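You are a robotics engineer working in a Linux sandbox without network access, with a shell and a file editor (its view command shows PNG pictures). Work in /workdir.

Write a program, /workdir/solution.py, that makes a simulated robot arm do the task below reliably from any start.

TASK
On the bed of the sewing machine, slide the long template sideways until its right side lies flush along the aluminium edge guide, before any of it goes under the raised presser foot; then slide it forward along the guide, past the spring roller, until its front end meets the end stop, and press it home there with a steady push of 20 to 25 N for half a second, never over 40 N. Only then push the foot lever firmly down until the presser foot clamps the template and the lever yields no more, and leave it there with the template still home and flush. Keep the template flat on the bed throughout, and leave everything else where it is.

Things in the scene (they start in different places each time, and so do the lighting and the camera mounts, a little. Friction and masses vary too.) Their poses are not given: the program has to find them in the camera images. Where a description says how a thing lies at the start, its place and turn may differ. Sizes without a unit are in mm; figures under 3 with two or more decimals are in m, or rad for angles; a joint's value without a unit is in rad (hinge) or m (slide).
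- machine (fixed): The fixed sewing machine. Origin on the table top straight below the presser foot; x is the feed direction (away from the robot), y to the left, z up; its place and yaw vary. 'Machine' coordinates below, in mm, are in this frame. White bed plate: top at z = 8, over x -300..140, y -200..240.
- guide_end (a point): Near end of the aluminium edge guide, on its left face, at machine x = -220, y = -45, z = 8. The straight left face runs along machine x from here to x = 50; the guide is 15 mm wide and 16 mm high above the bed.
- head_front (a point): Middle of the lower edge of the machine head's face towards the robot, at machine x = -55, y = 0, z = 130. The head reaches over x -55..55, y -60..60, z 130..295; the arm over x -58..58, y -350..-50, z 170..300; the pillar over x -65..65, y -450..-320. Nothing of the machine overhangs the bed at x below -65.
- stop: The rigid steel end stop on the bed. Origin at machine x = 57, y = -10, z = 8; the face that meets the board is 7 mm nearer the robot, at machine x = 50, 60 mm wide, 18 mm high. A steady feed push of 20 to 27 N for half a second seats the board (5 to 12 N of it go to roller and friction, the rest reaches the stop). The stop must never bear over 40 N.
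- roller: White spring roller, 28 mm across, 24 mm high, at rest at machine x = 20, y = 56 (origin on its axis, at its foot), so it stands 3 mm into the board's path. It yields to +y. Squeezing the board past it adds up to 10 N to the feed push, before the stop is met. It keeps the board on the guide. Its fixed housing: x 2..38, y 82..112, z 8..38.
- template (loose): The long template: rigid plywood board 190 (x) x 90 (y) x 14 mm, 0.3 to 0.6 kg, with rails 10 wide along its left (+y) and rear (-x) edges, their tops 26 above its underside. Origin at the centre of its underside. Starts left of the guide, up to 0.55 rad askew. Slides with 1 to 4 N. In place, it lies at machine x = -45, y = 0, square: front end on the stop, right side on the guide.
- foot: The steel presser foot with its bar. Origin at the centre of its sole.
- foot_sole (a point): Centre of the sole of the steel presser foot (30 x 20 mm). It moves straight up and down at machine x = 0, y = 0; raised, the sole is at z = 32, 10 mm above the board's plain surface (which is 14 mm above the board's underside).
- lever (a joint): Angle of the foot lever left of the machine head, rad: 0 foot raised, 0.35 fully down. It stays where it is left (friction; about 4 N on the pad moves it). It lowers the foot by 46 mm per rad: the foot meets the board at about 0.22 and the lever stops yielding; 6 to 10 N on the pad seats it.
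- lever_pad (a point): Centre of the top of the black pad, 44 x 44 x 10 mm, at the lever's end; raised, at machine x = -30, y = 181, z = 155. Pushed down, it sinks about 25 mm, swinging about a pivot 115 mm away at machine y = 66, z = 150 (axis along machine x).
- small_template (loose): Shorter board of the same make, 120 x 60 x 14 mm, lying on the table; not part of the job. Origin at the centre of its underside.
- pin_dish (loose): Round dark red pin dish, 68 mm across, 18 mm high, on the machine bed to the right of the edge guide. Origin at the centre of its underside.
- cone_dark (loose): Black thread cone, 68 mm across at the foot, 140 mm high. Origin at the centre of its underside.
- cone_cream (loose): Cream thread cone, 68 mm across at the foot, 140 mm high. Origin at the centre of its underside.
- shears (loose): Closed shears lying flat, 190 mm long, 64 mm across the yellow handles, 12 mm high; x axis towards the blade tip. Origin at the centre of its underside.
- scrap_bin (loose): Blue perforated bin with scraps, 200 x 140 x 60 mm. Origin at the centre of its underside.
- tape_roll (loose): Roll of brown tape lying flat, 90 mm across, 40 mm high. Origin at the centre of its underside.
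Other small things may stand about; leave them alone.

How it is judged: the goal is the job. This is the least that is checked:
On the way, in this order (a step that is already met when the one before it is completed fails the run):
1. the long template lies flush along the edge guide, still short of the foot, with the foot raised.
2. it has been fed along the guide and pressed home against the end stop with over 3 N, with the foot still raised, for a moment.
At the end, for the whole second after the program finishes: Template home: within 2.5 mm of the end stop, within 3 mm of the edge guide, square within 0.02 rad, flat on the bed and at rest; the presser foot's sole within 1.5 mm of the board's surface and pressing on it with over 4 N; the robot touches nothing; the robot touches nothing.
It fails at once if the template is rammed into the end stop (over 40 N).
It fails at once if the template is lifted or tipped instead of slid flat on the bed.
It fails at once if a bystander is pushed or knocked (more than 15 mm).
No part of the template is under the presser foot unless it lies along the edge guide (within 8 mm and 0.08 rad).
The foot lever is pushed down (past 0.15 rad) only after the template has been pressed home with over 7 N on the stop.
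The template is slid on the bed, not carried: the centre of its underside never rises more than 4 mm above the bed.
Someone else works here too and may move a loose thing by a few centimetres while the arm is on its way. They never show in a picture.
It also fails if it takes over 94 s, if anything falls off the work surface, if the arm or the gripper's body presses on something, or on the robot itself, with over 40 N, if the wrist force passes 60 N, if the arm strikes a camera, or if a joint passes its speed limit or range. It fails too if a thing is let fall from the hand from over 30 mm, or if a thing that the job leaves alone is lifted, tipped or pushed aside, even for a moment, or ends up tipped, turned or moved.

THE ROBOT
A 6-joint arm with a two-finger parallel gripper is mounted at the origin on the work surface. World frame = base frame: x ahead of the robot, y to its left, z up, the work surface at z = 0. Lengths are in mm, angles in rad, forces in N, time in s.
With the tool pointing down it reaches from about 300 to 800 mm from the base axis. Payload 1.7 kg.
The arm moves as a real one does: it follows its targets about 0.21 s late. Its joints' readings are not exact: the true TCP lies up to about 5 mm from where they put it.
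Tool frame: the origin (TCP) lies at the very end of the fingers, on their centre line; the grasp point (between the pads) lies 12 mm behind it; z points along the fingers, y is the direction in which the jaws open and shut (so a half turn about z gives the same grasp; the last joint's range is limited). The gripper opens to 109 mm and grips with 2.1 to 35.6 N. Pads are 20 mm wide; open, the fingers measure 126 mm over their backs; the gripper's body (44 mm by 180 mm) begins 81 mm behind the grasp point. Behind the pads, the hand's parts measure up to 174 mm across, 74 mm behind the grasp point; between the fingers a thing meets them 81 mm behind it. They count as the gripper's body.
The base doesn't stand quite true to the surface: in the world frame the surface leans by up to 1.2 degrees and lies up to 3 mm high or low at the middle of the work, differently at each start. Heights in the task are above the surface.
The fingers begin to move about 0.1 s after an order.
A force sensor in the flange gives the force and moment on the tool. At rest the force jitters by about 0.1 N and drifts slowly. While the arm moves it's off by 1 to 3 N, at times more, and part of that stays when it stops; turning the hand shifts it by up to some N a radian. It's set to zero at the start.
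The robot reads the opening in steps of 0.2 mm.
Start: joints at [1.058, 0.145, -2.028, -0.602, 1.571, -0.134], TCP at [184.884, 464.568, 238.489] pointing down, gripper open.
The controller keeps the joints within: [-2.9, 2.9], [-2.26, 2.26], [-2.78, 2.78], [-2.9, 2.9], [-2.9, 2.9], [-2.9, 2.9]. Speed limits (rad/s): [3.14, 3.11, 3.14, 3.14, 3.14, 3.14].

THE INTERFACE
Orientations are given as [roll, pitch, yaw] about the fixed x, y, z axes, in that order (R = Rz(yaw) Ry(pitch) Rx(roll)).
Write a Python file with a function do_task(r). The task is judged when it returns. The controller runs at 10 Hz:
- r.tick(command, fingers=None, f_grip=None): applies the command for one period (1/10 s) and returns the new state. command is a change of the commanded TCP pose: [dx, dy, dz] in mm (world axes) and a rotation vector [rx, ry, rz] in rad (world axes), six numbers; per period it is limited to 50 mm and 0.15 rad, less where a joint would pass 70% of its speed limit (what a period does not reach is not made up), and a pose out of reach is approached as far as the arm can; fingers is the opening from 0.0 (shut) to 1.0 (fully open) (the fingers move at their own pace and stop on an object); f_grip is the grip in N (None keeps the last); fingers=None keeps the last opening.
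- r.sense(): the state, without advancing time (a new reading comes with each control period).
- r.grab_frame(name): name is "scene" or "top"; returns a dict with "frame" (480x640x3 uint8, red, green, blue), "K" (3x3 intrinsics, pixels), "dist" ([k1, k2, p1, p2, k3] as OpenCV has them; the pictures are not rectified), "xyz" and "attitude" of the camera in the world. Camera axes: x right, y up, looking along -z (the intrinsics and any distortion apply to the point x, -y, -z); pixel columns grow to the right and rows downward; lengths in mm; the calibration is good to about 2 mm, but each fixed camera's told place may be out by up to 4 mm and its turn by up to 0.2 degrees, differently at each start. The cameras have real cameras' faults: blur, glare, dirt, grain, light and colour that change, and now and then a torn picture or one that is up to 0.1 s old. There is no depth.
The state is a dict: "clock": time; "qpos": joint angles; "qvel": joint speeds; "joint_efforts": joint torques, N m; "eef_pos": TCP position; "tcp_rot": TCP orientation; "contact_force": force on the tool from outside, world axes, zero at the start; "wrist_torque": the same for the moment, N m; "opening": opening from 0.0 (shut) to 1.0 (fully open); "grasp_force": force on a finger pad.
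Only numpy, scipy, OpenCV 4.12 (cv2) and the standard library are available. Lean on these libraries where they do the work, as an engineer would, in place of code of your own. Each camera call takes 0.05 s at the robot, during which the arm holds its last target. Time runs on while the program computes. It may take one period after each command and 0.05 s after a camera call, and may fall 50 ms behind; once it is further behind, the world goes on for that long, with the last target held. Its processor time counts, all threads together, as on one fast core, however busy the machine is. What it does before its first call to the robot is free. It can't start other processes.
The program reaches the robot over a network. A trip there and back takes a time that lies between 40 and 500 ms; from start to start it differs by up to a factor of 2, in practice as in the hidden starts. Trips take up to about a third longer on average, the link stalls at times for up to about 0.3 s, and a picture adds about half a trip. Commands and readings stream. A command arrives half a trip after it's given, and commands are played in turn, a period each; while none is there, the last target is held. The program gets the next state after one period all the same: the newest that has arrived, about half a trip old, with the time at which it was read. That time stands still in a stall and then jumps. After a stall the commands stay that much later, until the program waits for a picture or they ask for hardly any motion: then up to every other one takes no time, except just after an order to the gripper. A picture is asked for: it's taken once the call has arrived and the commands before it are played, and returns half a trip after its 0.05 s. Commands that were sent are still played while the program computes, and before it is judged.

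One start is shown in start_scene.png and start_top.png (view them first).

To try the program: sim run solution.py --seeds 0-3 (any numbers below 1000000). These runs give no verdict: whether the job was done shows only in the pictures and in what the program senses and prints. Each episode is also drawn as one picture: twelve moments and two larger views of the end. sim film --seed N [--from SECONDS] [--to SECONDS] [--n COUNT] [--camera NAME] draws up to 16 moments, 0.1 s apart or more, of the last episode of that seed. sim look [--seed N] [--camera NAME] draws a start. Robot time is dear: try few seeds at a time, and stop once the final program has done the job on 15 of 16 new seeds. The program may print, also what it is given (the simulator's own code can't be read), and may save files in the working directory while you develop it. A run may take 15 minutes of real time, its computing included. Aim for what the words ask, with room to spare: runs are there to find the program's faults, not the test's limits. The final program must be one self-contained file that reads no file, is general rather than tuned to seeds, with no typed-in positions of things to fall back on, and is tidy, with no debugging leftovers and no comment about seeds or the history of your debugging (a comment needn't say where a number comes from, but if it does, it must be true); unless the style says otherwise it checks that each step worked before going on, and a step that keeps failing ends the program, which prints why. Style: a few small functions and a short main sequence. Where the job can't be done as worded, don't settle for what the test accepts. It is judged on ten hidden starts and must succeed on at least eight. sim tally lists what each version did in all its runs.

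View /workdir/start_scene.png

View /workdir/start_top.png

```bash
cd /workdir; ls -la; sim --help; sim run --help; sim look --help; sim film --help; nproc; python3 -V
```

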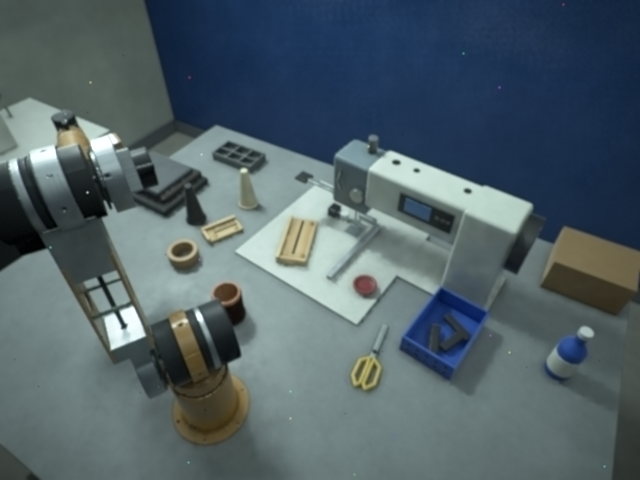

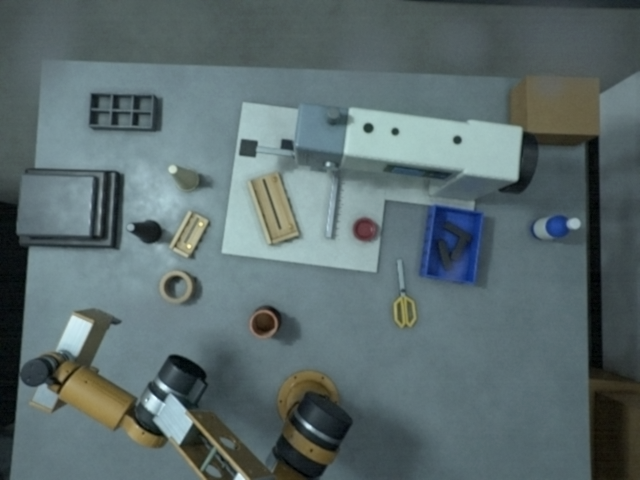

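```text
total 648
drwxr-xr-x  3 agent agent   4096 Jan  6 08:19 .
drwxr-xr-x 23 root  root    4096 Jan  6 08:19 ..
drwxr-xr-x  2 agent agent   4096 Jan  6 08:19 pics
-rw-r--r--  1 agent agent 318072 Jan  1  1970 start_scene.png
-rw-r--r--  1 agent agent 331767 Jan  1  1970 start_top.png
usage: sim [-h] {run,look,film,tally} ...

positional arguments:
  {run,look,film,tally}

options:
  -h, --help            show this help message and exit
usage: sim run [-h] [--seeds SEEDS] [--film] program

positional arguments:
  program

options:
  -h, --help     show this help message and exit
  --seeds SEEDS
  --film
usage: sim look [-h] [--seed SEED] [--camera CAMERA]

options:
  -h, --help       show this help message and exit
  --seed SEED
  --camera CAMERA
usage: sim film [-h] [--seed SEED] [--from START] [--to STOP] [--n N]
                [--camera CAMERA]

options:
  -h, --help       show this help message and exit
  --seed SEED
  --from START
  --to STOP
  --n N
  --camera CAMERA
4
Python 3.13.15
```

```bash
cd /workdir; mkdir -p data; cat > cap.py <<'E'
import numpy as np, pickle, os, time
def do_task(r):
    s=r.sense(); print(s)
    out={'s':s,'top':[],'scene':[]}
    for i in range(3):
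        for n in ('top','scene'):
            out[n].append(r.grab_frame(n)); 
            print(n, r.sense()['clock'])
    for n in ('top','scene'):
        print({k:v for k,v in out[n][0].items() if k!='frame'})
    k=len(os.listdir('/workdir/data'))
    pickle.dump(out,open('/workdir/data/c%02d.pkl'%k,'wb'))
E
sim run cap.py --seeds 0-1; ls data pics
```

```bash
cd /workdir; python3 -c "
import cv2
a=cv2.imread('start_top.png')[80:300,200:420]; b=cv2.imread('start_scene.png')[120:340,220:440]
cv2.imwrite('z.png',cv2.hconcat([cv2.resize(x,None,fx=4,fy=4,interpolation=cv2.INTER_CUBIC) for x in (a,b)]))"; sim look --seed 1
```

View /workdir/z.png

```text
seed 0: ran (2.08 s)
  peaks (forces smoothed over 0.04 s; joint_speed as a share of its limit): {'wrist_N': 0.06, 'joint_speed': 0.0}
  printed:
    {'clock': 0.0, 'qpos': array([ 1.05798273,  0.14559602, -2.02907732, -0.60192218,  1.57080293,
           -0.13404959]), 'qvel': array([ 0.00173438, -0.00106309, -0.00395743, -0.00133465, -0.00324993,
            0.00013739]), 'joint_efforts': array([-3.57536967e-02, -2.44907448e+01,  1.29258971e+01, -3.18914353e+00,
           -8.56210966e-03,  1.05966235e-02]), 'eef_pos': array([184.67117869, 464.17371583, 237.67870963]), 'tcp_rot': array([-3.14132484e+00,  1.93641315e-03,  1.19203257e+00]), 'contact_force': array([0., 0., 0.]), 'wrist_torque': array([-2.95309417e-05, -4.15509784e-04,  2.51346190e-04]), 'grasp_force': 0.0, 'opening': 1.0001838573267146}
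    top 0.1083
    scene 0.2417
    top 0.3667
    scene 0.5
    top 0.6333
    scene 0.7583
    {'K': array([[439.77333333,   0.        , 319.5       ],
           [  0.        , 439.77333333, 239.5       ],
           [  0.        ,   0.        ,   1.        ]]), 'dist': array([-0.05,  0.06,  0.  ,  0.  ,  0.  ]), 'xyz': array([ 358.25118582,  -27.85392646, 1251.26279853]), 'attitude': array([ 0.08922915,  0.00885296, -1.57672549])}
    {'K': array([[438.34666667,   0.        , 319.5       ],
           [  0.        , 438.34666667, 239.5       ],
           [  0.        ,   0.        ,   1.        ]]), 'dist': array([-0.05,  0.06,  0.  ,  0.  ,  0.  ]), 'xyz': array([-242.64312127, -439.27158514,  982.40889347]), 'attitude': array([ 0.74778605,  0.01149891, -1.02253192])}
seed 1: ran (2.24 s)
  peaks (forces smoothed over 0.04 s; joint_speed as a share of its limit): {'wrist_N': 0.01, 'joint_speed': 0.0}
  printed:
    {'clock': 0.0, 'qpos': array([ 1.05801264,  0.14560135, -2.02912951, -0.60194355,  1.57081459,
           -0.13398851]), 'qvel': array([-0.00065165,  0.00074329, -0.00313496, -0.00085738,  0.0039518 ,
            0.00320309]), 'joint_efforts': array([-2.75506703e-01, -2.39570887e+01,  1.30897672e+01, -3.20004153e+00,
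            1.43314724e-02,  2.46273338e-02]), 'eef_pos': array([184.64729934, 464.16682084, 237.65731016]), 'tcp_rot': array([-3.14130858e+00,  1.97069845e-03,  1.19200141e+00]), 'contact_force': array([0., 0., 0.]), 'wrist_torque': array([0.00481599, 0.00321048, 0.00181472]), 'grasp_force': 0.0, 'opening': 1.0001838573267146}
    top 0.125
    scene 0.2833
    top 0.4417
    scene 0.6
    top 0.75
    scene 0.9083
    {'K': array([[439.77333333,   0.        , 319.5       ],
           [  0.        , 439.77333333, 239.5       ],
           [  0.        ,   0.        ,   1.        ]]), 'dist': array([-0.05,  0.06,  0.  ,  0.  ,  0.  ]), 'xyz': array([ 363.86339675,   -2.71151931, 1272.89248565]), 'attitude': array([ 8.25459052e-02, -7.55417117e-05, -1.59098406e+00])}
    {'K': array([[438.34666667,   0.        , 319.5       ],
           [  0.        , 438.34666667, 239.5       ],
           [  0.        ,   0.        ,   1.        ]]), 'dist': array([-0.05,  0.06,  0.  ,  0.  ,  0.  ]), 'xyz': array([-225.27654593, -449.26704117,  959.51902053]), 'attitude': array([ 0.7600983 ,  0.00530485, -0.97993754])}
2 run
data:
c00.pkl
c01.pkl

pics:
```

```text
picture: /workdir/pics/look_1.png
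```

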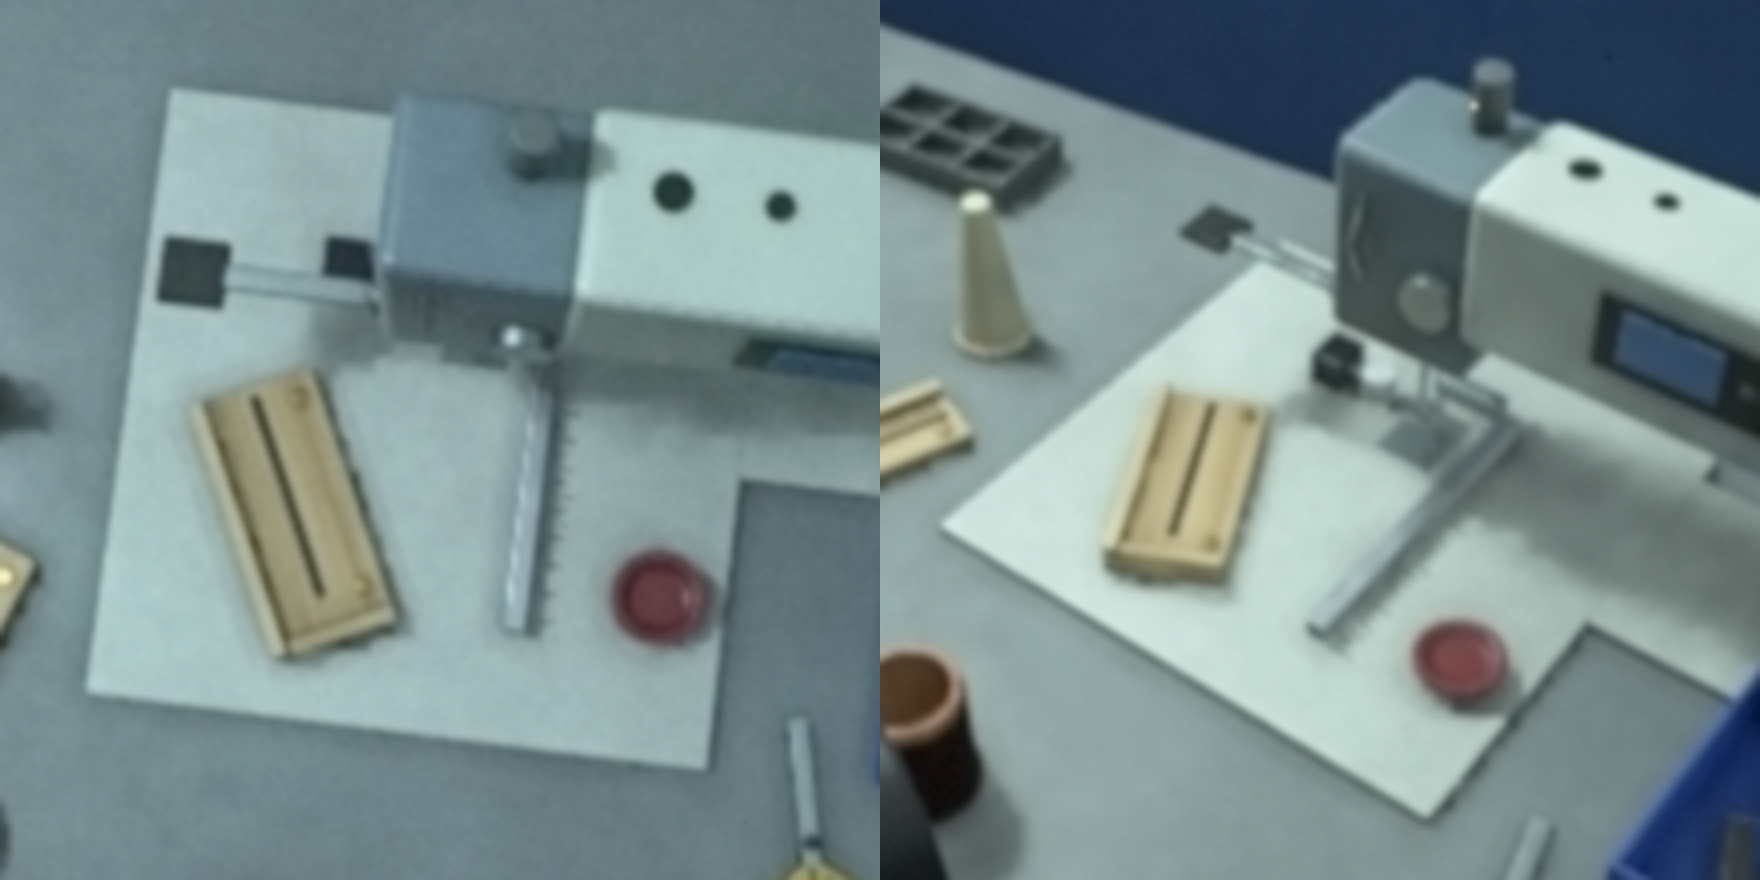

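```bash
cd /workdir; sed -i '/print/d' cap.py; sed -i '/^    for n in (.top.,.scene.):$/d' cap.py; cat cap.py; sim run cap.py --seeds 2-11 | grep seed; cat > v.py <<'E'
import numpy as np, cv2, pickle, glob
from scipy.spatial.transform import Rotation as Ro
def proj(c,P):
    R=Ro.from_euler('xyz',c['attitude']).as_matrix()
    q=(P-c['xyz'])@R*[1,-1,-1]
    x=q[...,:2]/q[...,2:]; r2=(x**2).sum(-1,keepdims=True)
    x=x*(1+c['dist'][0]*r2+c['dist'][1]*r2**2)
    return x*[c['K'][0,0],c['K'][1,1]]+c['K'][:2,2]
rows={'top':[], 'scene':[]}
for f in sorted(glob.glob('data/c*.pkl')):
    d=pickle.load(open(f,'rb'))
    for n in rows:
        X,Y=np.meshgrid(np.arange(900,200,-1.5),np.arange(400,-350,-1.5),indexing='ij')
        uv=proj(d[n][0],np.stack([X,Y,X*0+8],-1)).astype('f4')
        rows[n].append(cv2.remap(d[n][0]['frame'],uv[...,0],uv[...,1],cv2.INTER_CUBIC)[...,::-1])
for n,l in rows.items():
    cv2.imwrite(n+'.png',np.vstack([np.hstack(l[i:i+4]) for i in range(0,12,4)]))
E
python3 v.py
```

View /workdir/top.png

View /workdir/scene.png

View /workdir/pics/look_1.png

```text
import numpy as np, pickle, os, time
def do_task(r):
    out={'s':s,'top':[],'scene':[]}
    for i in range(3):
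        for n in ('top','scene'):
            out[n].append(r.grab_frame(n)); 
    k=len(os.listdir('/workdir/data'))
    pickle.dump(out,open('/workdir/data/c%02d.pkl'%k,'wb'))
seed 2: stopped at 0.00 s: the program stopped with an error, or used up its computing time (0.0 s)
seed 3: stopped at 0.00 s: the program stopped with an error, or used up its computing time (0.0 s)
seed 4: stopped at 0.00 s: the program stopped with an error, or used up its computing time (0.0 s)
seed 5: stopped at 0.00 s: the program stopped with an error, or used up its computing time (0.0 s)
seed 6: stopped at 0.00 s: the program stopped with an error, or used up its computing time (0.0 s)
seed 7: stopped at 0.00 s: the program stopped with an error, or used up its computing time (0.0 s)
seed 8: stopped at 0.00 s: the program stopped with an error, or used up its computing time (0.0 s)
seed 9: stopped at 0.00 s: the program stopped with an error, or used up its computing time (0.0 s)
seed 10: stopped at 0.00 s: the program stopped with an error, or used up its computing time (0.0 s)
seed 11: stopped at 0.00 s: the program stopped with an error, or used up its computing time (0.0 s)
Traceback (most recent call last):
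  File "/workdir/v.py", line 17, in <module>
    cv2.imwrite(n+'.png',np.vstack([np.hstack(l[i:i+4]) for i in range(0,12,4)]))
                                    ~~~~~~~~~^^^^^^^^^^
ValueError: need at least one array to concatenate
```

```text
The path /workdir/top.png does not exist. Please provide a valid path.
```

```text
The path /workdir/scene.png does not exist. Please provide a valid path.
```

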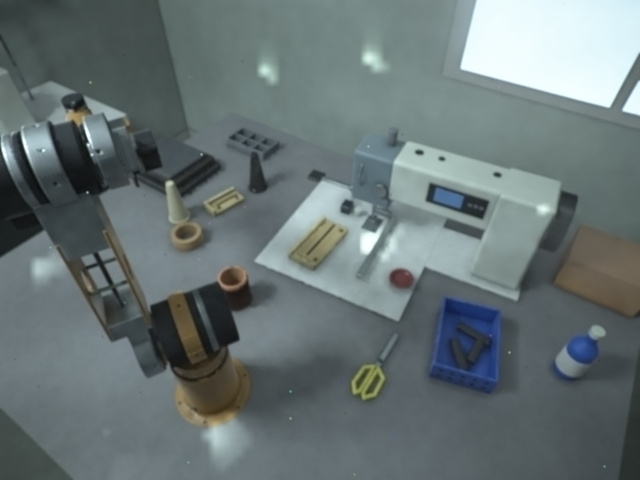

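```bash
cd /workdir; sed -i "s/'s':s/'s':r.sense()/" cap.py; sim run cap.py --seeds 2-11 | grep seed; python3 v.py
```

View /workdir/top.png

View /workdir/scene.png

```text
seed 2: ran (2.0 s)
seed 3: ran (2.25 s)
seed 4: ran (2.03 s)
seed 5: ran (1.98 s)
seed 6: ran (2.27 s)
seed 7: ran (2.14 s)
seed 8: ran (2.22 s)
seed 9: ran (2.23 s)
seed 10: ran (2.02 s)
seed 11: ran (2.0 s)
```

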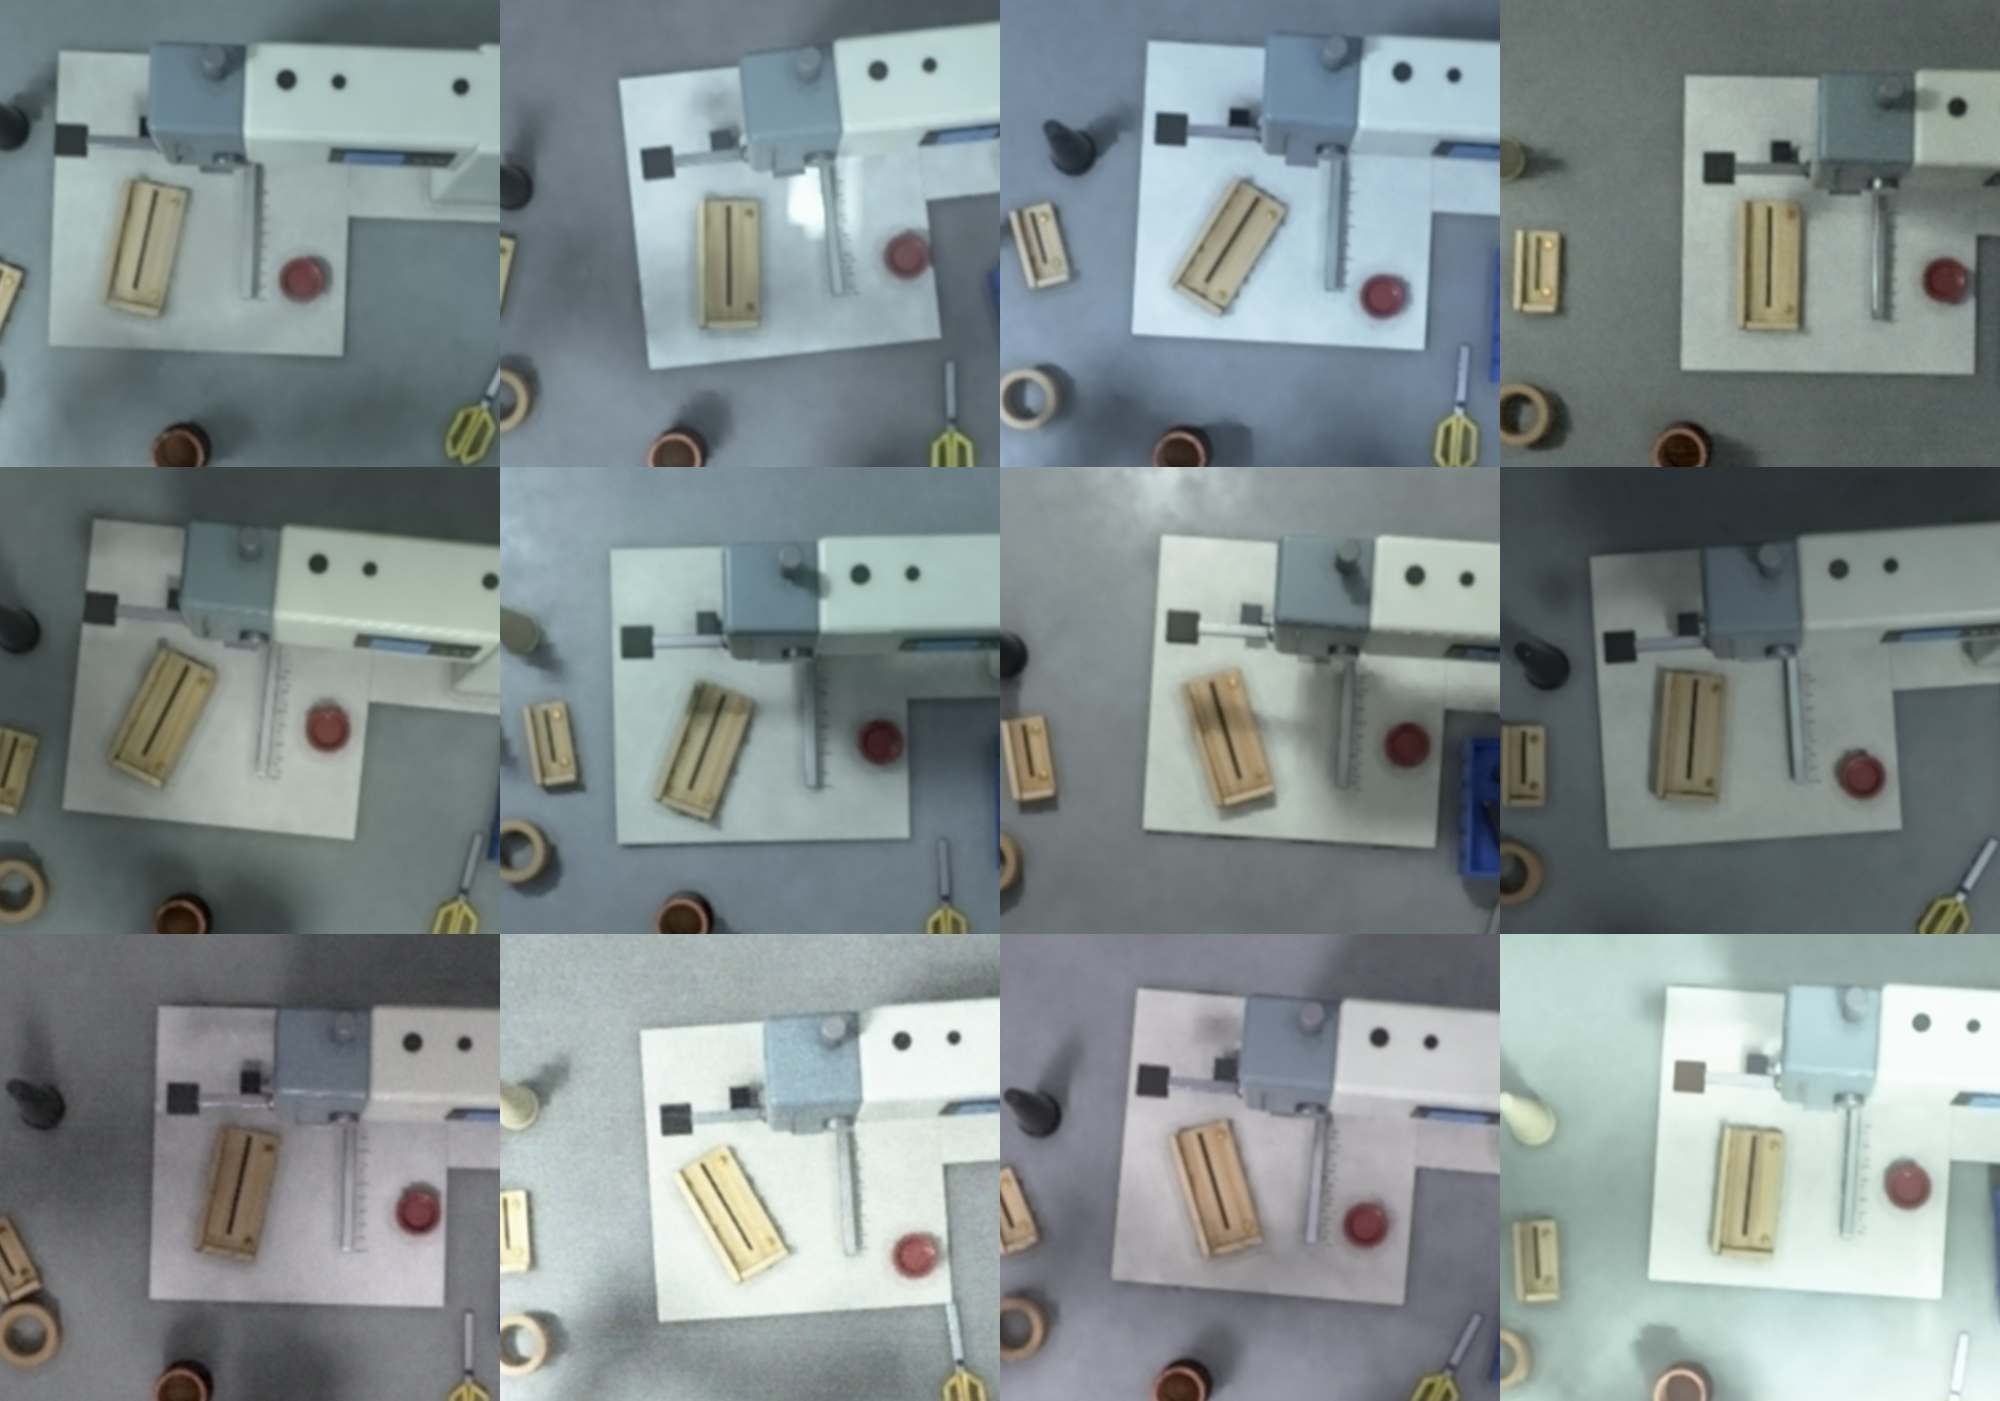

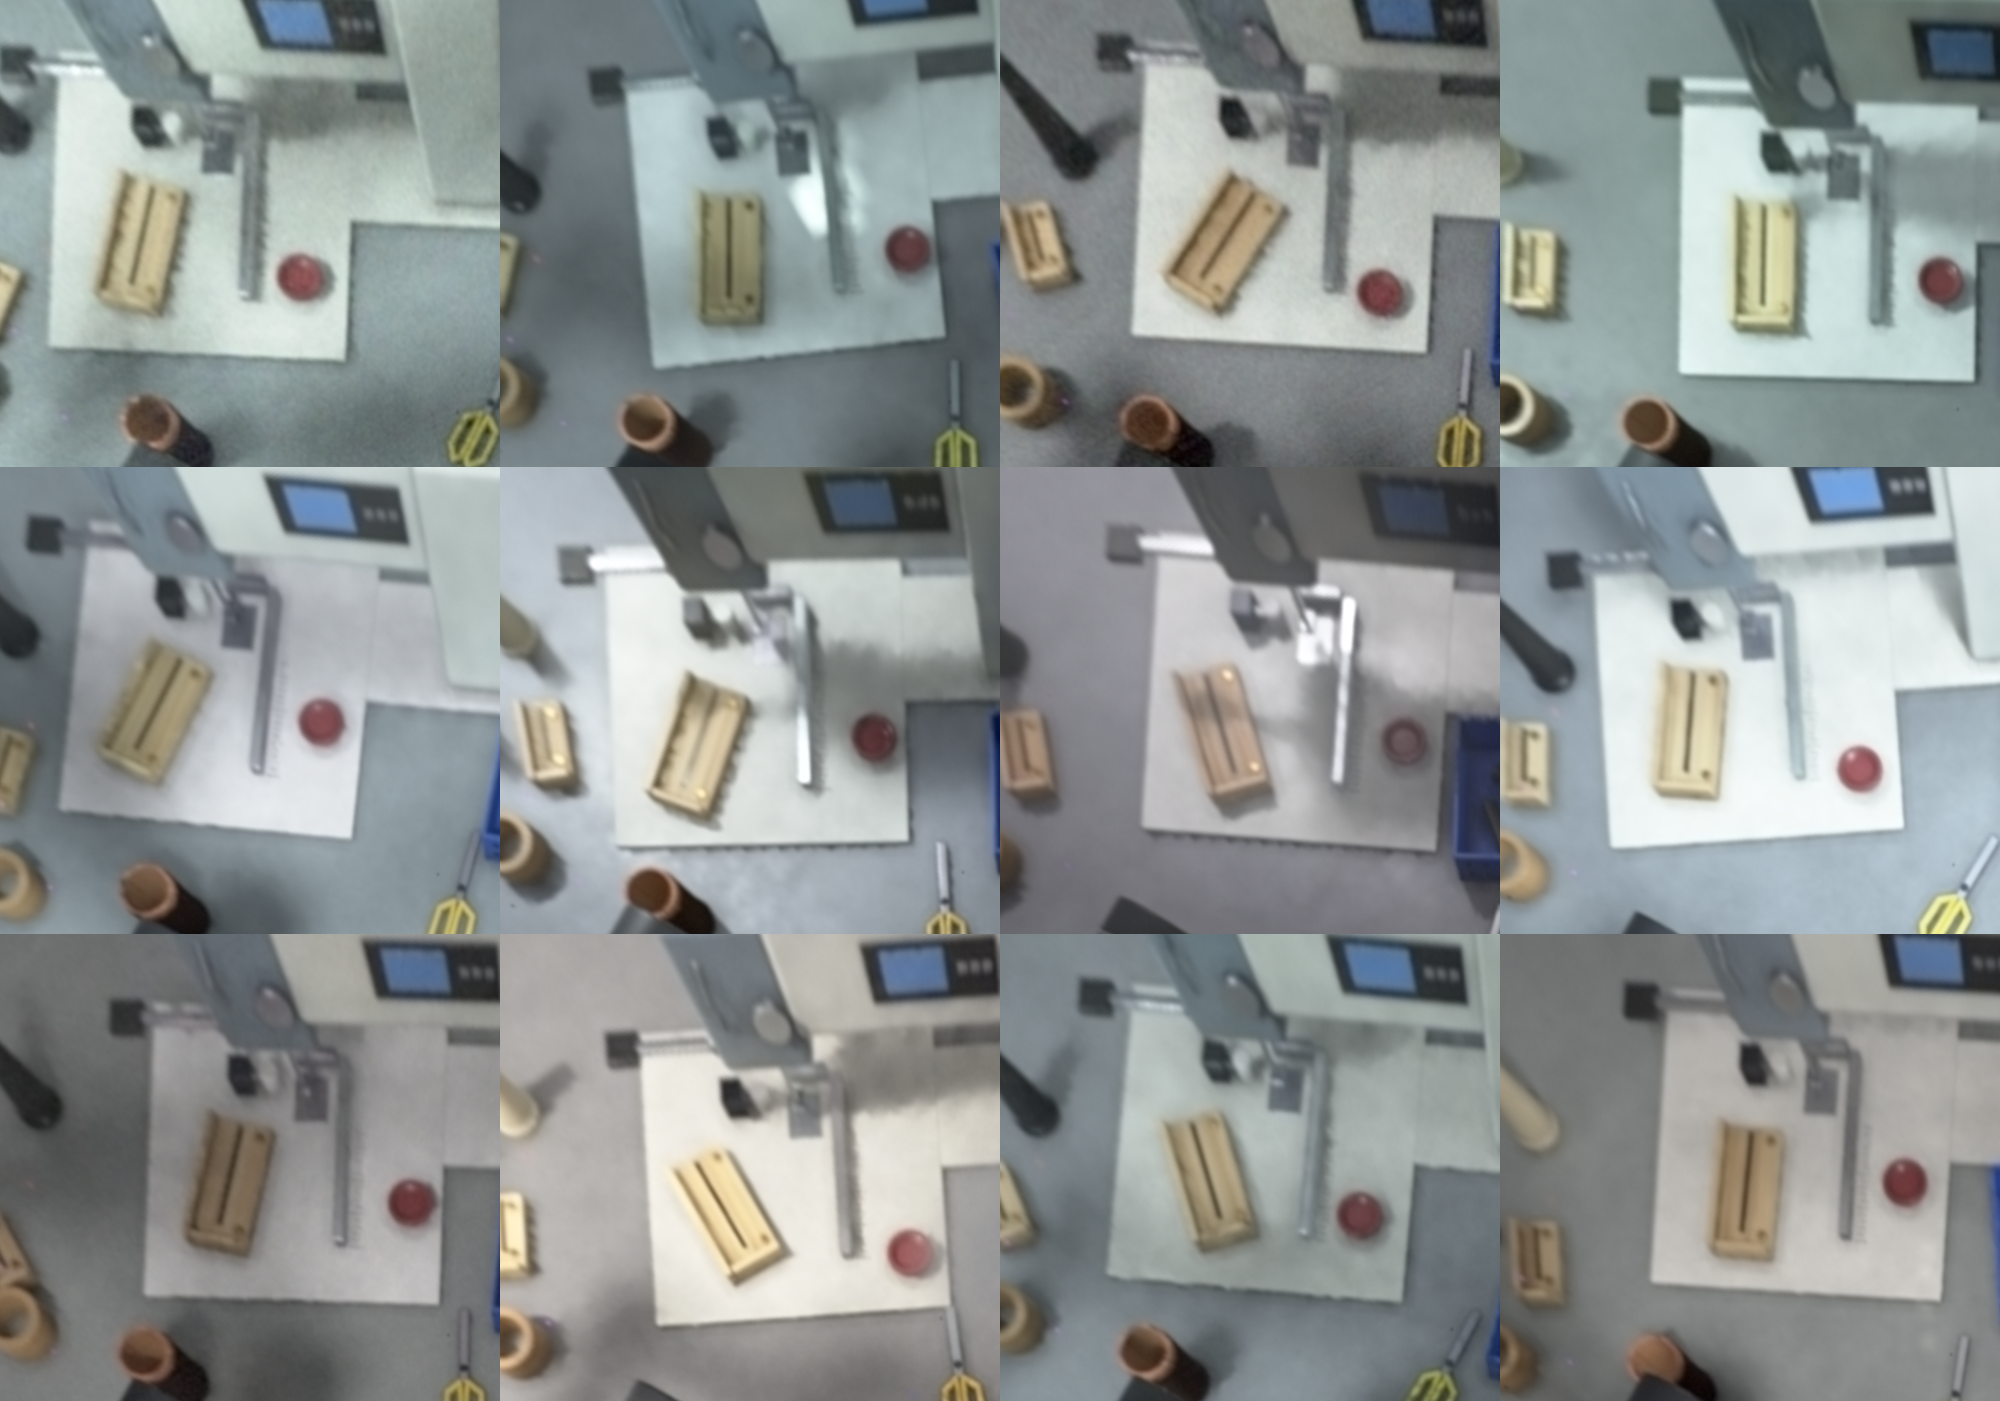

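```bash
cd /workdir; cat > per.py <<'E'
import cv2
import numpy as np
from scipy.ndimage import gaussian_filter1d, map_coordinates
from scipy.optimize import least_squares
from scipy.spatial.transform import Rotation

cv2.setNumThreads(1)

BED_Z = 8.0
# Stretches of the bed's outline that the machine does not hide: start, end, inward normal.
BED_EDGES = [((-300, -190), (-300, 230), (1, 0)), ((-290, 240), (130, 240), (0, -1)),
             ((-290, -200), (-120, -200), (0, 1)), ((140, 130), (140, 230), (-1, 0))]


class Frame:
    """A rigid frame in the world."""

    def __init__(self, origin, rotvec):
        self.origin, self.rot = np.array(origin, float), Rotation.from_rotvec(rotvec)
        self.axes = self.rot.as_matrix()

    def to_world(self, p):
        return np.asarray(p) @ self.axes.T + self.origin

    def to_local(self, p):
        return (np.asarray(p) - self.origin) @ self.axes


def project(shot, points):
    """Pixels (column, row) of world points."""
    q = (points - shot["xyz"]) @ Rotation.from_euler("xyz", shot["attitude"]).as_matrix()
    xy = q[..., :2] * [1, -1] / -q[..., 2:]
    r2 = (xy ** 2).sum(-1, keepdims=True)
    k1, k2, _, _, k3 = shot["dist"]
    return xy * (1 + r2 * (k1 + r2 * (k2 + r2 * k3))) * np.diag(shot["K"])[:2] + shot["K"][:2, 2]


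def rectify(shot, frame, z, lo, hi, step):
    """Log colours on the plane at height z of a frame; rows run along its x, columns along its y."""
    x, y = np.meshgrid(*(np.arange(a, b, step) for a, b in zip(lo, hi)), indexing="ij")
    uv = project(shot, frame.to_world(np.dstack([x, y, np.full_like(x, z)]))).astype("f4")
    return cv2.remap(np.log(shot["frame"].astype("f4") + 10), uv, None, cv2.INTER_CUBIC,
                     borderMode=cv2.BORDER_REPLICATE)


def match(image, lo, step, pattern, reach, yaws):
    """Best (score, [x, y, yaw]) of pattern(x, y), a weight map, over a rectified image."""
    n = int(reach / step)
    x, y = np.mgrid[-n:n + 1, -n:n + 1] * float(step)
    best = (-np.inf, None)
    for yaw in yaws:
        c, s = np.cos(yaw), np.sin(yaw)
        weights = pattern(c * x + s * y, c * y - s * x).astype("f4")
        _, score, _, (j, i) = cv2.minMaxLoc(cv2.matchTemplate(image, weights, cv2.TM_CCORR))
        if score > best[0]:
            best = (score, np.array([lo[0] + (i + n) * step, lo[1] + (j + n) * step, yaw]))
    return best


def bed_pattern(x, y):
    """Bright inside and dark outside the bed's outline, about the bed's centre."""
    w = np.zeros_like(x)
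    x, y = x - 80, y + 20
    for (x0, y0), (x1, y1), (nx, ny) in BED_EDGES:
        d = (x - x0) * nx + (y - y0) * ny
        along = (y0 < y) & (y < y1) if nx else (x0 < x) & (x < x1)
        w += along * d * np.exp(-d ** 2 / 72)
    return w / np.abs(w).sum()


def bed_edge_pixels(shot, frame, span):
    """Points of the bed's outline, their inward neighbours, and the pixels at which they are seen."""
    grey = cv2.GaussianBlur(np.log(shot["frame"].mean(2) + 10), (0, 0), 0.7)
    points, normals = [], []
    for a, b, n in BED_EDGES:
        line = np.linspace(a, b, int(np.hypot(*np.subtract(a, b)) / 6))
        points += [(*p, BED_Z) for p in line]
        normals += [(*n, 0)] * len(line)
    points, normals, offsets = np.array(points), np.array(normals), np.arange(-span, span, 0.25)
    uv = project(shot, frame.to_world(points[:, None] + offsets[:, None] * normals[:, None]))
    slope = gaussian_filter1d(np.exp(map_coordinates(grey, [uv[..., 1], uv[..., 0]])), 4, order=1)
    k = slope.argmax(1)
    ok = (k > 4) & (k < len(offsets) - 5)
    return points[ok], normals[ok], uv[np.arange(len(k)), k][ok]


def locate_machine(shots):
    """The machine's frame in the world, and as each camera with its own small error sees it."""
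    lo, step = (0, -600), 4.0
    grey = rectify(shots["top"], Frame([0, 0, 0], [0, 0, 0]), BED_Z, lo, (1200, 600), step).mean(2)
    grey = np.clip(grey - cv2.GaussianBlur(grey, (0, 0), 5), -0.1, 0.1)
    _, (x, y, yaw) = match(grey, lo, step, bed_pattern, 315, np.arange(-0.5, 0.5, 0.02))
    p = np.r_[Frame([x, y, 0], [0, 0, yaw]).to_world([80, -20, 0]), 0, 0, yaw, np.zeros(6)]

    def views(p):
        return {name: Frame(p[:3] + shift, p[3:6]) for name, shift in zip(shots, p[6:].reshape(2, 3))}

    def misfit(p, edges):
        out = [p[6:] / 4, [p[2] / 8], p[3:5] / 0.03]
        for name, frame in views(p).items():
            points, normals, seen = edges[name]
            at = project(shots[name], frame.to_world(points))
            along = project(shots[name], frame.to_world(points + np.cross(normals, [0, 0, 1]))) - at
            d = seen - at
            out.append((along[:, 0] * d[:, 1] - along[:, 1] * d[:, 0]) / np.hypot(*along.T) / 0.5)
        return np.concatenate(out)

    for span in (18, 8):
        edges = {name: bed_edge_pixels(shots[name], frame, span) for name, frame in views(p).items()}
        fit = least_squares(misfit, p, loss="cauchy", x_scale="jac", args=(edges,), max_nfev=25)
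        p = fit.x
    print(np.round(p[:3],1),np.round(p[3:6],4),np.round(p[6:],1),(np.abs(fit.fun)<2).sum(),len(fit.fun))
    return Frame(p[:3], p[3:6]), views(p)


def board_pattern(x, y):
    """Weights for (woodiness, darkness): wood inside the outline and not outside, and the dark slot."""
    d = np.minimum(95 - np.abs(x), 45 - np.abs(y))
    outline = d * np.exp(-d ** 2 / 50)
    slot = (np.abs(x - 8) < 70) * (1 - y ** 2 / 16) * np.exp(-y ** 2 / 32)
    return np.dstack([outline / np.abs(outline).sum(), slot / np.abs(slot).sum()])


def board_features(shot, view, lo, hi, step):
    image = rectify(shot, view, BED_Z + 14, lo, hi, step)
    wood = np.minimum(image[..., 0], image[..., 1]) - image[..., 2]
    grey = image.mean(2)
    dark = np.clip(cv2.GaussianBlur(grey, (0, 0), 6 / step) - grey, -0.2, 0.3)
    return np.dstack([np.clip(wood - np.median(wood), 0, 0.25), dark])


def locate_board(shot, view):
    """(score, [x, y, yaw]) of the long template in machine coordinates."""
    lo = (-380, -150)
    image = board_features(shot, view, lo, (110, 350), 2.5)
    _, pose = match(image, lo, 2.5, board_pattern, 120, np.arange(-0.9, 0.9, 0.04))
    lo = pose[:2] - 128
    image = board_features(shot, view, lo, lo + 257, 1.0)
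    return match(image, lo, 1.0, board_pattern, 120, pose[2] + np.arange(-0.036, 0.037, 0.006))
E
cat > tp.py <<'E'
from per import *
import pickle,glob,time
np.set_printoptions(suppress=True,linewidth=200)
T=[]
for f in sorted(glob.glob('data/c*.pkl')):
    d=pickle.load(open(f,'rb')); print(f)
    for i in (0,1):
        t=time.process_time()
        sh={n:d[n][i] for n in('top','scene')}
        M,V=locate_machine(sh); t1=time.process_time()
        B={n:locate_board(sh[n],V[n]) for n in sh}
        print('    ',[(round(s,3),np.round(p,3)) for s,p in B.values()],round(t1-t,2),round(time.process_time()-t1,2))
    if len(T)<8:
      for n in sh:
        x,y,a=B[n][1]; F=Frame(V[n].to_world([x,y,0]),(V[n].rot*Rotation.from_rotvec([0,0,a])).as_rotvec())
        im=np.clip(np.exp(rectify(sh[n],F,22,(-120,-70),(120,70),1/3))-10,0,255).astype('u1').copy()
        cv2.rectangle(im,(75,75),(345,645),(255,0,0)); cv2.line(im,(210,0),(210,60),(255,0,0))
        T.append(im[::-1,::-1,::-1])
cv2.imwrite('z.png',np.vstack([np.hstack(T[:4]),np.hstack(T[4:8])]))
E
OMP_NUM_THREADS=1 OPENBLAS_NUM_THREADS=1 python3 tp.py
```

View /workdir/z.png

```text
data/c00.pkl
[671.   74.1   1.3] [ 0.0175  0.0003 -0.0359] [ 2.8  1.7 -0.5 -2.8 -1.7  0.8] 362 369
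     [(0.228, array([-149.  ,  101.  ,   -0.18])), (0.142, array([-151.5 ,  101.  ,   -0.18]))] 0.46 0.56
[671.   74.    1.1] [ 0.017   0.0018 -0.0362] [ 2.8  1.7 -0.2 -2.8 -1.7  0.5] 366 370
     [(0.228, array([-149.  ,  101.  ,   -0.18])), (0.139, array([-152.  ,  101.5 ,   -0.18]))] 0.48 0.56
data/c01.pkl
[671.1 -33.1  -5.6] [0.0006 0.0195 0.109 ] [-0.4  3.2 -1.5  0.4 -3.2  0.4] 373 377
     [(0.237, array([-155.5,  104. ,   -0.1])), (0.195, array([-158.5  ,  105.   ,   -0.094]))] 0.35 0.43
[671.1 -33.   -5.6] [0.0009 0.0196 0.1091] [-0.4  3.2 -1.5  0.4 -3.2  0.3] 374 377
     [(0.237, array([-155.5,  104. ,   -0.1])), (0.195, array([-158.5  ,  105.   ,   -0.094]))] 0.33 0.42
data/c02.pkl
[684.8 -53.9  -0.6] [ 0.0083 -0.0042 -0.0543] [ 1.8  0.9 -2.9 -1.8 -0.9  2.4] 372 377
     [(0.254, array([-161.5,  101.5,   -0.5])), (0.146, array([-166.   ,  103.5  ,   -0.506]))] 0.35 0.43
[684.9 -53.7  -0.8] [ 0.0093 -0.0039 -0.0541] [ 1.6  0.8 -2.5 -1.6 -0.8  2. ] 370 377
     [(0.251, array([-163.5,  102.5,   -0.5])), (0.146, array([-164. ,  102.5,   -0.5]))] 0.34 0.42
data/c03.pkl
[ 638.8 -114.8   -0.5] [ 0.0192 -0.003  -0.0145] [ 3.7 -0.8 -0.  -3.7  0.8 -0.1] 374 377
     [(0.261, array([-142.5  ,  111.   ,    0.002])), (0.215, array([-145.5  ,  111.   ,    0.002]))] 0.36 0.42
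[ 638.7 -114.8   -0.5] [ 0.019  -0.0032 -0.0145] [ 3.7 -0.8 -0.1 -3.7  0.8 -0. ] 374 377
     [(0.261, array([-142.5  ,  111.   ,    0.002])), (0.215, array([-145.5  ,  111.   ,    0.002]))] 0.5 0.53
data/c04.pkl
[659.9  39.   -1.2] [-0.004   0.0113 -0.1037] [ 1.1 -1.6 -3.6 -1.1  1.6  2.2] 362 367
     [(0.25, array([-146.5  ,  102.5  ,   -0.358])), (0.131, array([-149.5  ,  103.5  ,   -0.352]))] 0.48 0.57
[660.1  39.1  -1.7] [-0.003   0.0117 -0.1035] [ 0.9 -1.8 -3.4 -0.9  1.8  1.9] 360 367
     [(0.25, array([-146.5  ,  102.5  ,   -0.358])), (0.131, array([-150.5  ,  104.   ,   -0.352]))] 0.45 0.58
data/c05.pkl
[640.9  -5.7  -0.4] [ 0.0052 -0.0254  0.0201] [-0.1 -2.5 -0.2  0.1  2.5  0.1] 371 377
     [(0.244, array([-162.5  ,  105.   ,   -0.374])), (0.11, array([-158.   ,  144.   ,   -0.374]))] 0.49 0.58
[640.8  -5.7  -0.3] [ 0.005  -0.0253  0.0203] [-0.  -2.5 -0.2  0.   2.5  0.2] 370 377
     [(0.244, array([-162.5  ,  105.   ,   -0.374])), (0.109, array([-158.   ,  144.   ,   -0.374]))] 0.46 0.6
data/c06.pkl
[642.3 -71.8  -1.9] [ 0.021  -0.004  -0.0643] [-0.4 -0.8  0.8  0.4  0.8 -1.4] 370 377
     [(0.245, array([-160.   ,  120.5  ,    0.352])), (0.104, array([-158.   ,  121.5  ,    0.352]))] 0.48 0.57
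[642.4 -71.8  -2.1] [ 0.0213 -0.0033 -0.0642] [-0.4 -0.8  0.9  0.4  0.8 -1.6] 372 377
     [(0.246, array([-160.   ,  120.5  ,    0.352])), (0.104, array([-158.   ,  121.5  ,    0.352]))] 0.44 0.56
data/c07.pkl
[643.2  15.7   0.1] [-0.0048  0.0001  0.0661] [ 0.2  2.  -2.  -0.2 -2.   2. ] 373 377
     [(0.259, array([-142.  ,  104.  ,   -0.14])), (0.179, array([-143.5 ,  104.  ,   -0.14]))] 0.48 0.58
[643.3  15.6   0. ] [-0.0047  0.      0.066 ] [ 0.2  2.  -1.9 -0.2 -2.   1.9] 373 377
     [(0.262, array([-142.  ,  104.  ,   -0.14])), (0.179, array([-143.5 ,  104.  ,   -0.14]))] 0.47 0.59
data/c08.pkl
[647.7 -69.9   0.2] [ 0.003   0.0101 -0.0284] [-0.9 -2.7 -1.4  0.9  2.7  1.5] 371 377
     [(0.258, array([-138.5  ,  112.5  ,   -0.186])), (0.168, array([-139.   ,  112.5  ,   -0.186]))] 0.48 0.58
[647.7 -69.9   0.2] [ 0.0032  0.0099 -0.0282] [-1.  -2.7 -1.3  1.   2.7  1.4] 370 377
     [(0.257, array([-138.5  ,  112.5  ,   -0.186])), (0.169, array([-139.   ,  112.5  ,   -0.186]))] 0.5 0.57
data/c09.pkl
[630.  -56.9   0.6] [-0.0075  0.0055  0.0652] [ 3.7 -0.4 -2.2 -4.3  0.4  2.7] 374 377
     [(0.228, array([-145.5 ,  121.5 ,    0.46])), (0.217, array([-149.   ,  120.   ,    0.466]))] 0.57 0.57
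[629.8 -56.9   0.7] [-0.0074  0.0055  0.0653] [ 3.9 -0.4 -2.1 -3.9  0.4  2.5] 374 377
     [(0.229, array([-145.5 ,  121.5 ,    0.46])), (0.217, array([-149.   ,  120.   ,    0.466]))] 0.53 0.59
data/c10.pkl
[661.  -30.5   0. ] [ 0.0053  0.0102 -0.0867] [-0.5 -0.9 -5.1  0.5  0.9  3.2] 368 377
     [(0.247, array([-151.5  ,   95.   ,    0.374])), (0.205, array([-151.5 ,   95.  ,    0.38]))] 0.44 0.57
[661.1 -30.5  -0. ] [ 0.0055  0.0103 -0.0867] [-0.5 -0.9 -5.   0.5  0.9  3.2] 368 377
     [(0.247, array([-151.5  ,   95.   ,    0.374])), (0.204, array([-151.5 ,   95.  ,    0.38]))] 0.48 0.59
data/c11.pkl
[666.7 -80.3  -0.8] [-0.0081 -0.0124 -0.0669] [-0.7 -0.5  2.2  0.7  0.5 -2.9] 372 377
     [(0.216, array([-162.5  ,   97.5  ,   -0.038])), (0.192, array([-165.5  ,   97.5  ,   -0.038]))] 0.46 0.57
[666.7 -80.2  -0.6] [-0.0082 -0.0121 -0.0668] [-0.7 -0.4  2.5  0.7  0.4 -3.3] 373 377
     [(0.212, array([-161.5  ,   96.5  ,   -0.032])), (0.193, array([-165.5  ,   97.5  ,   -0.038]))] 0.46 0.59
```

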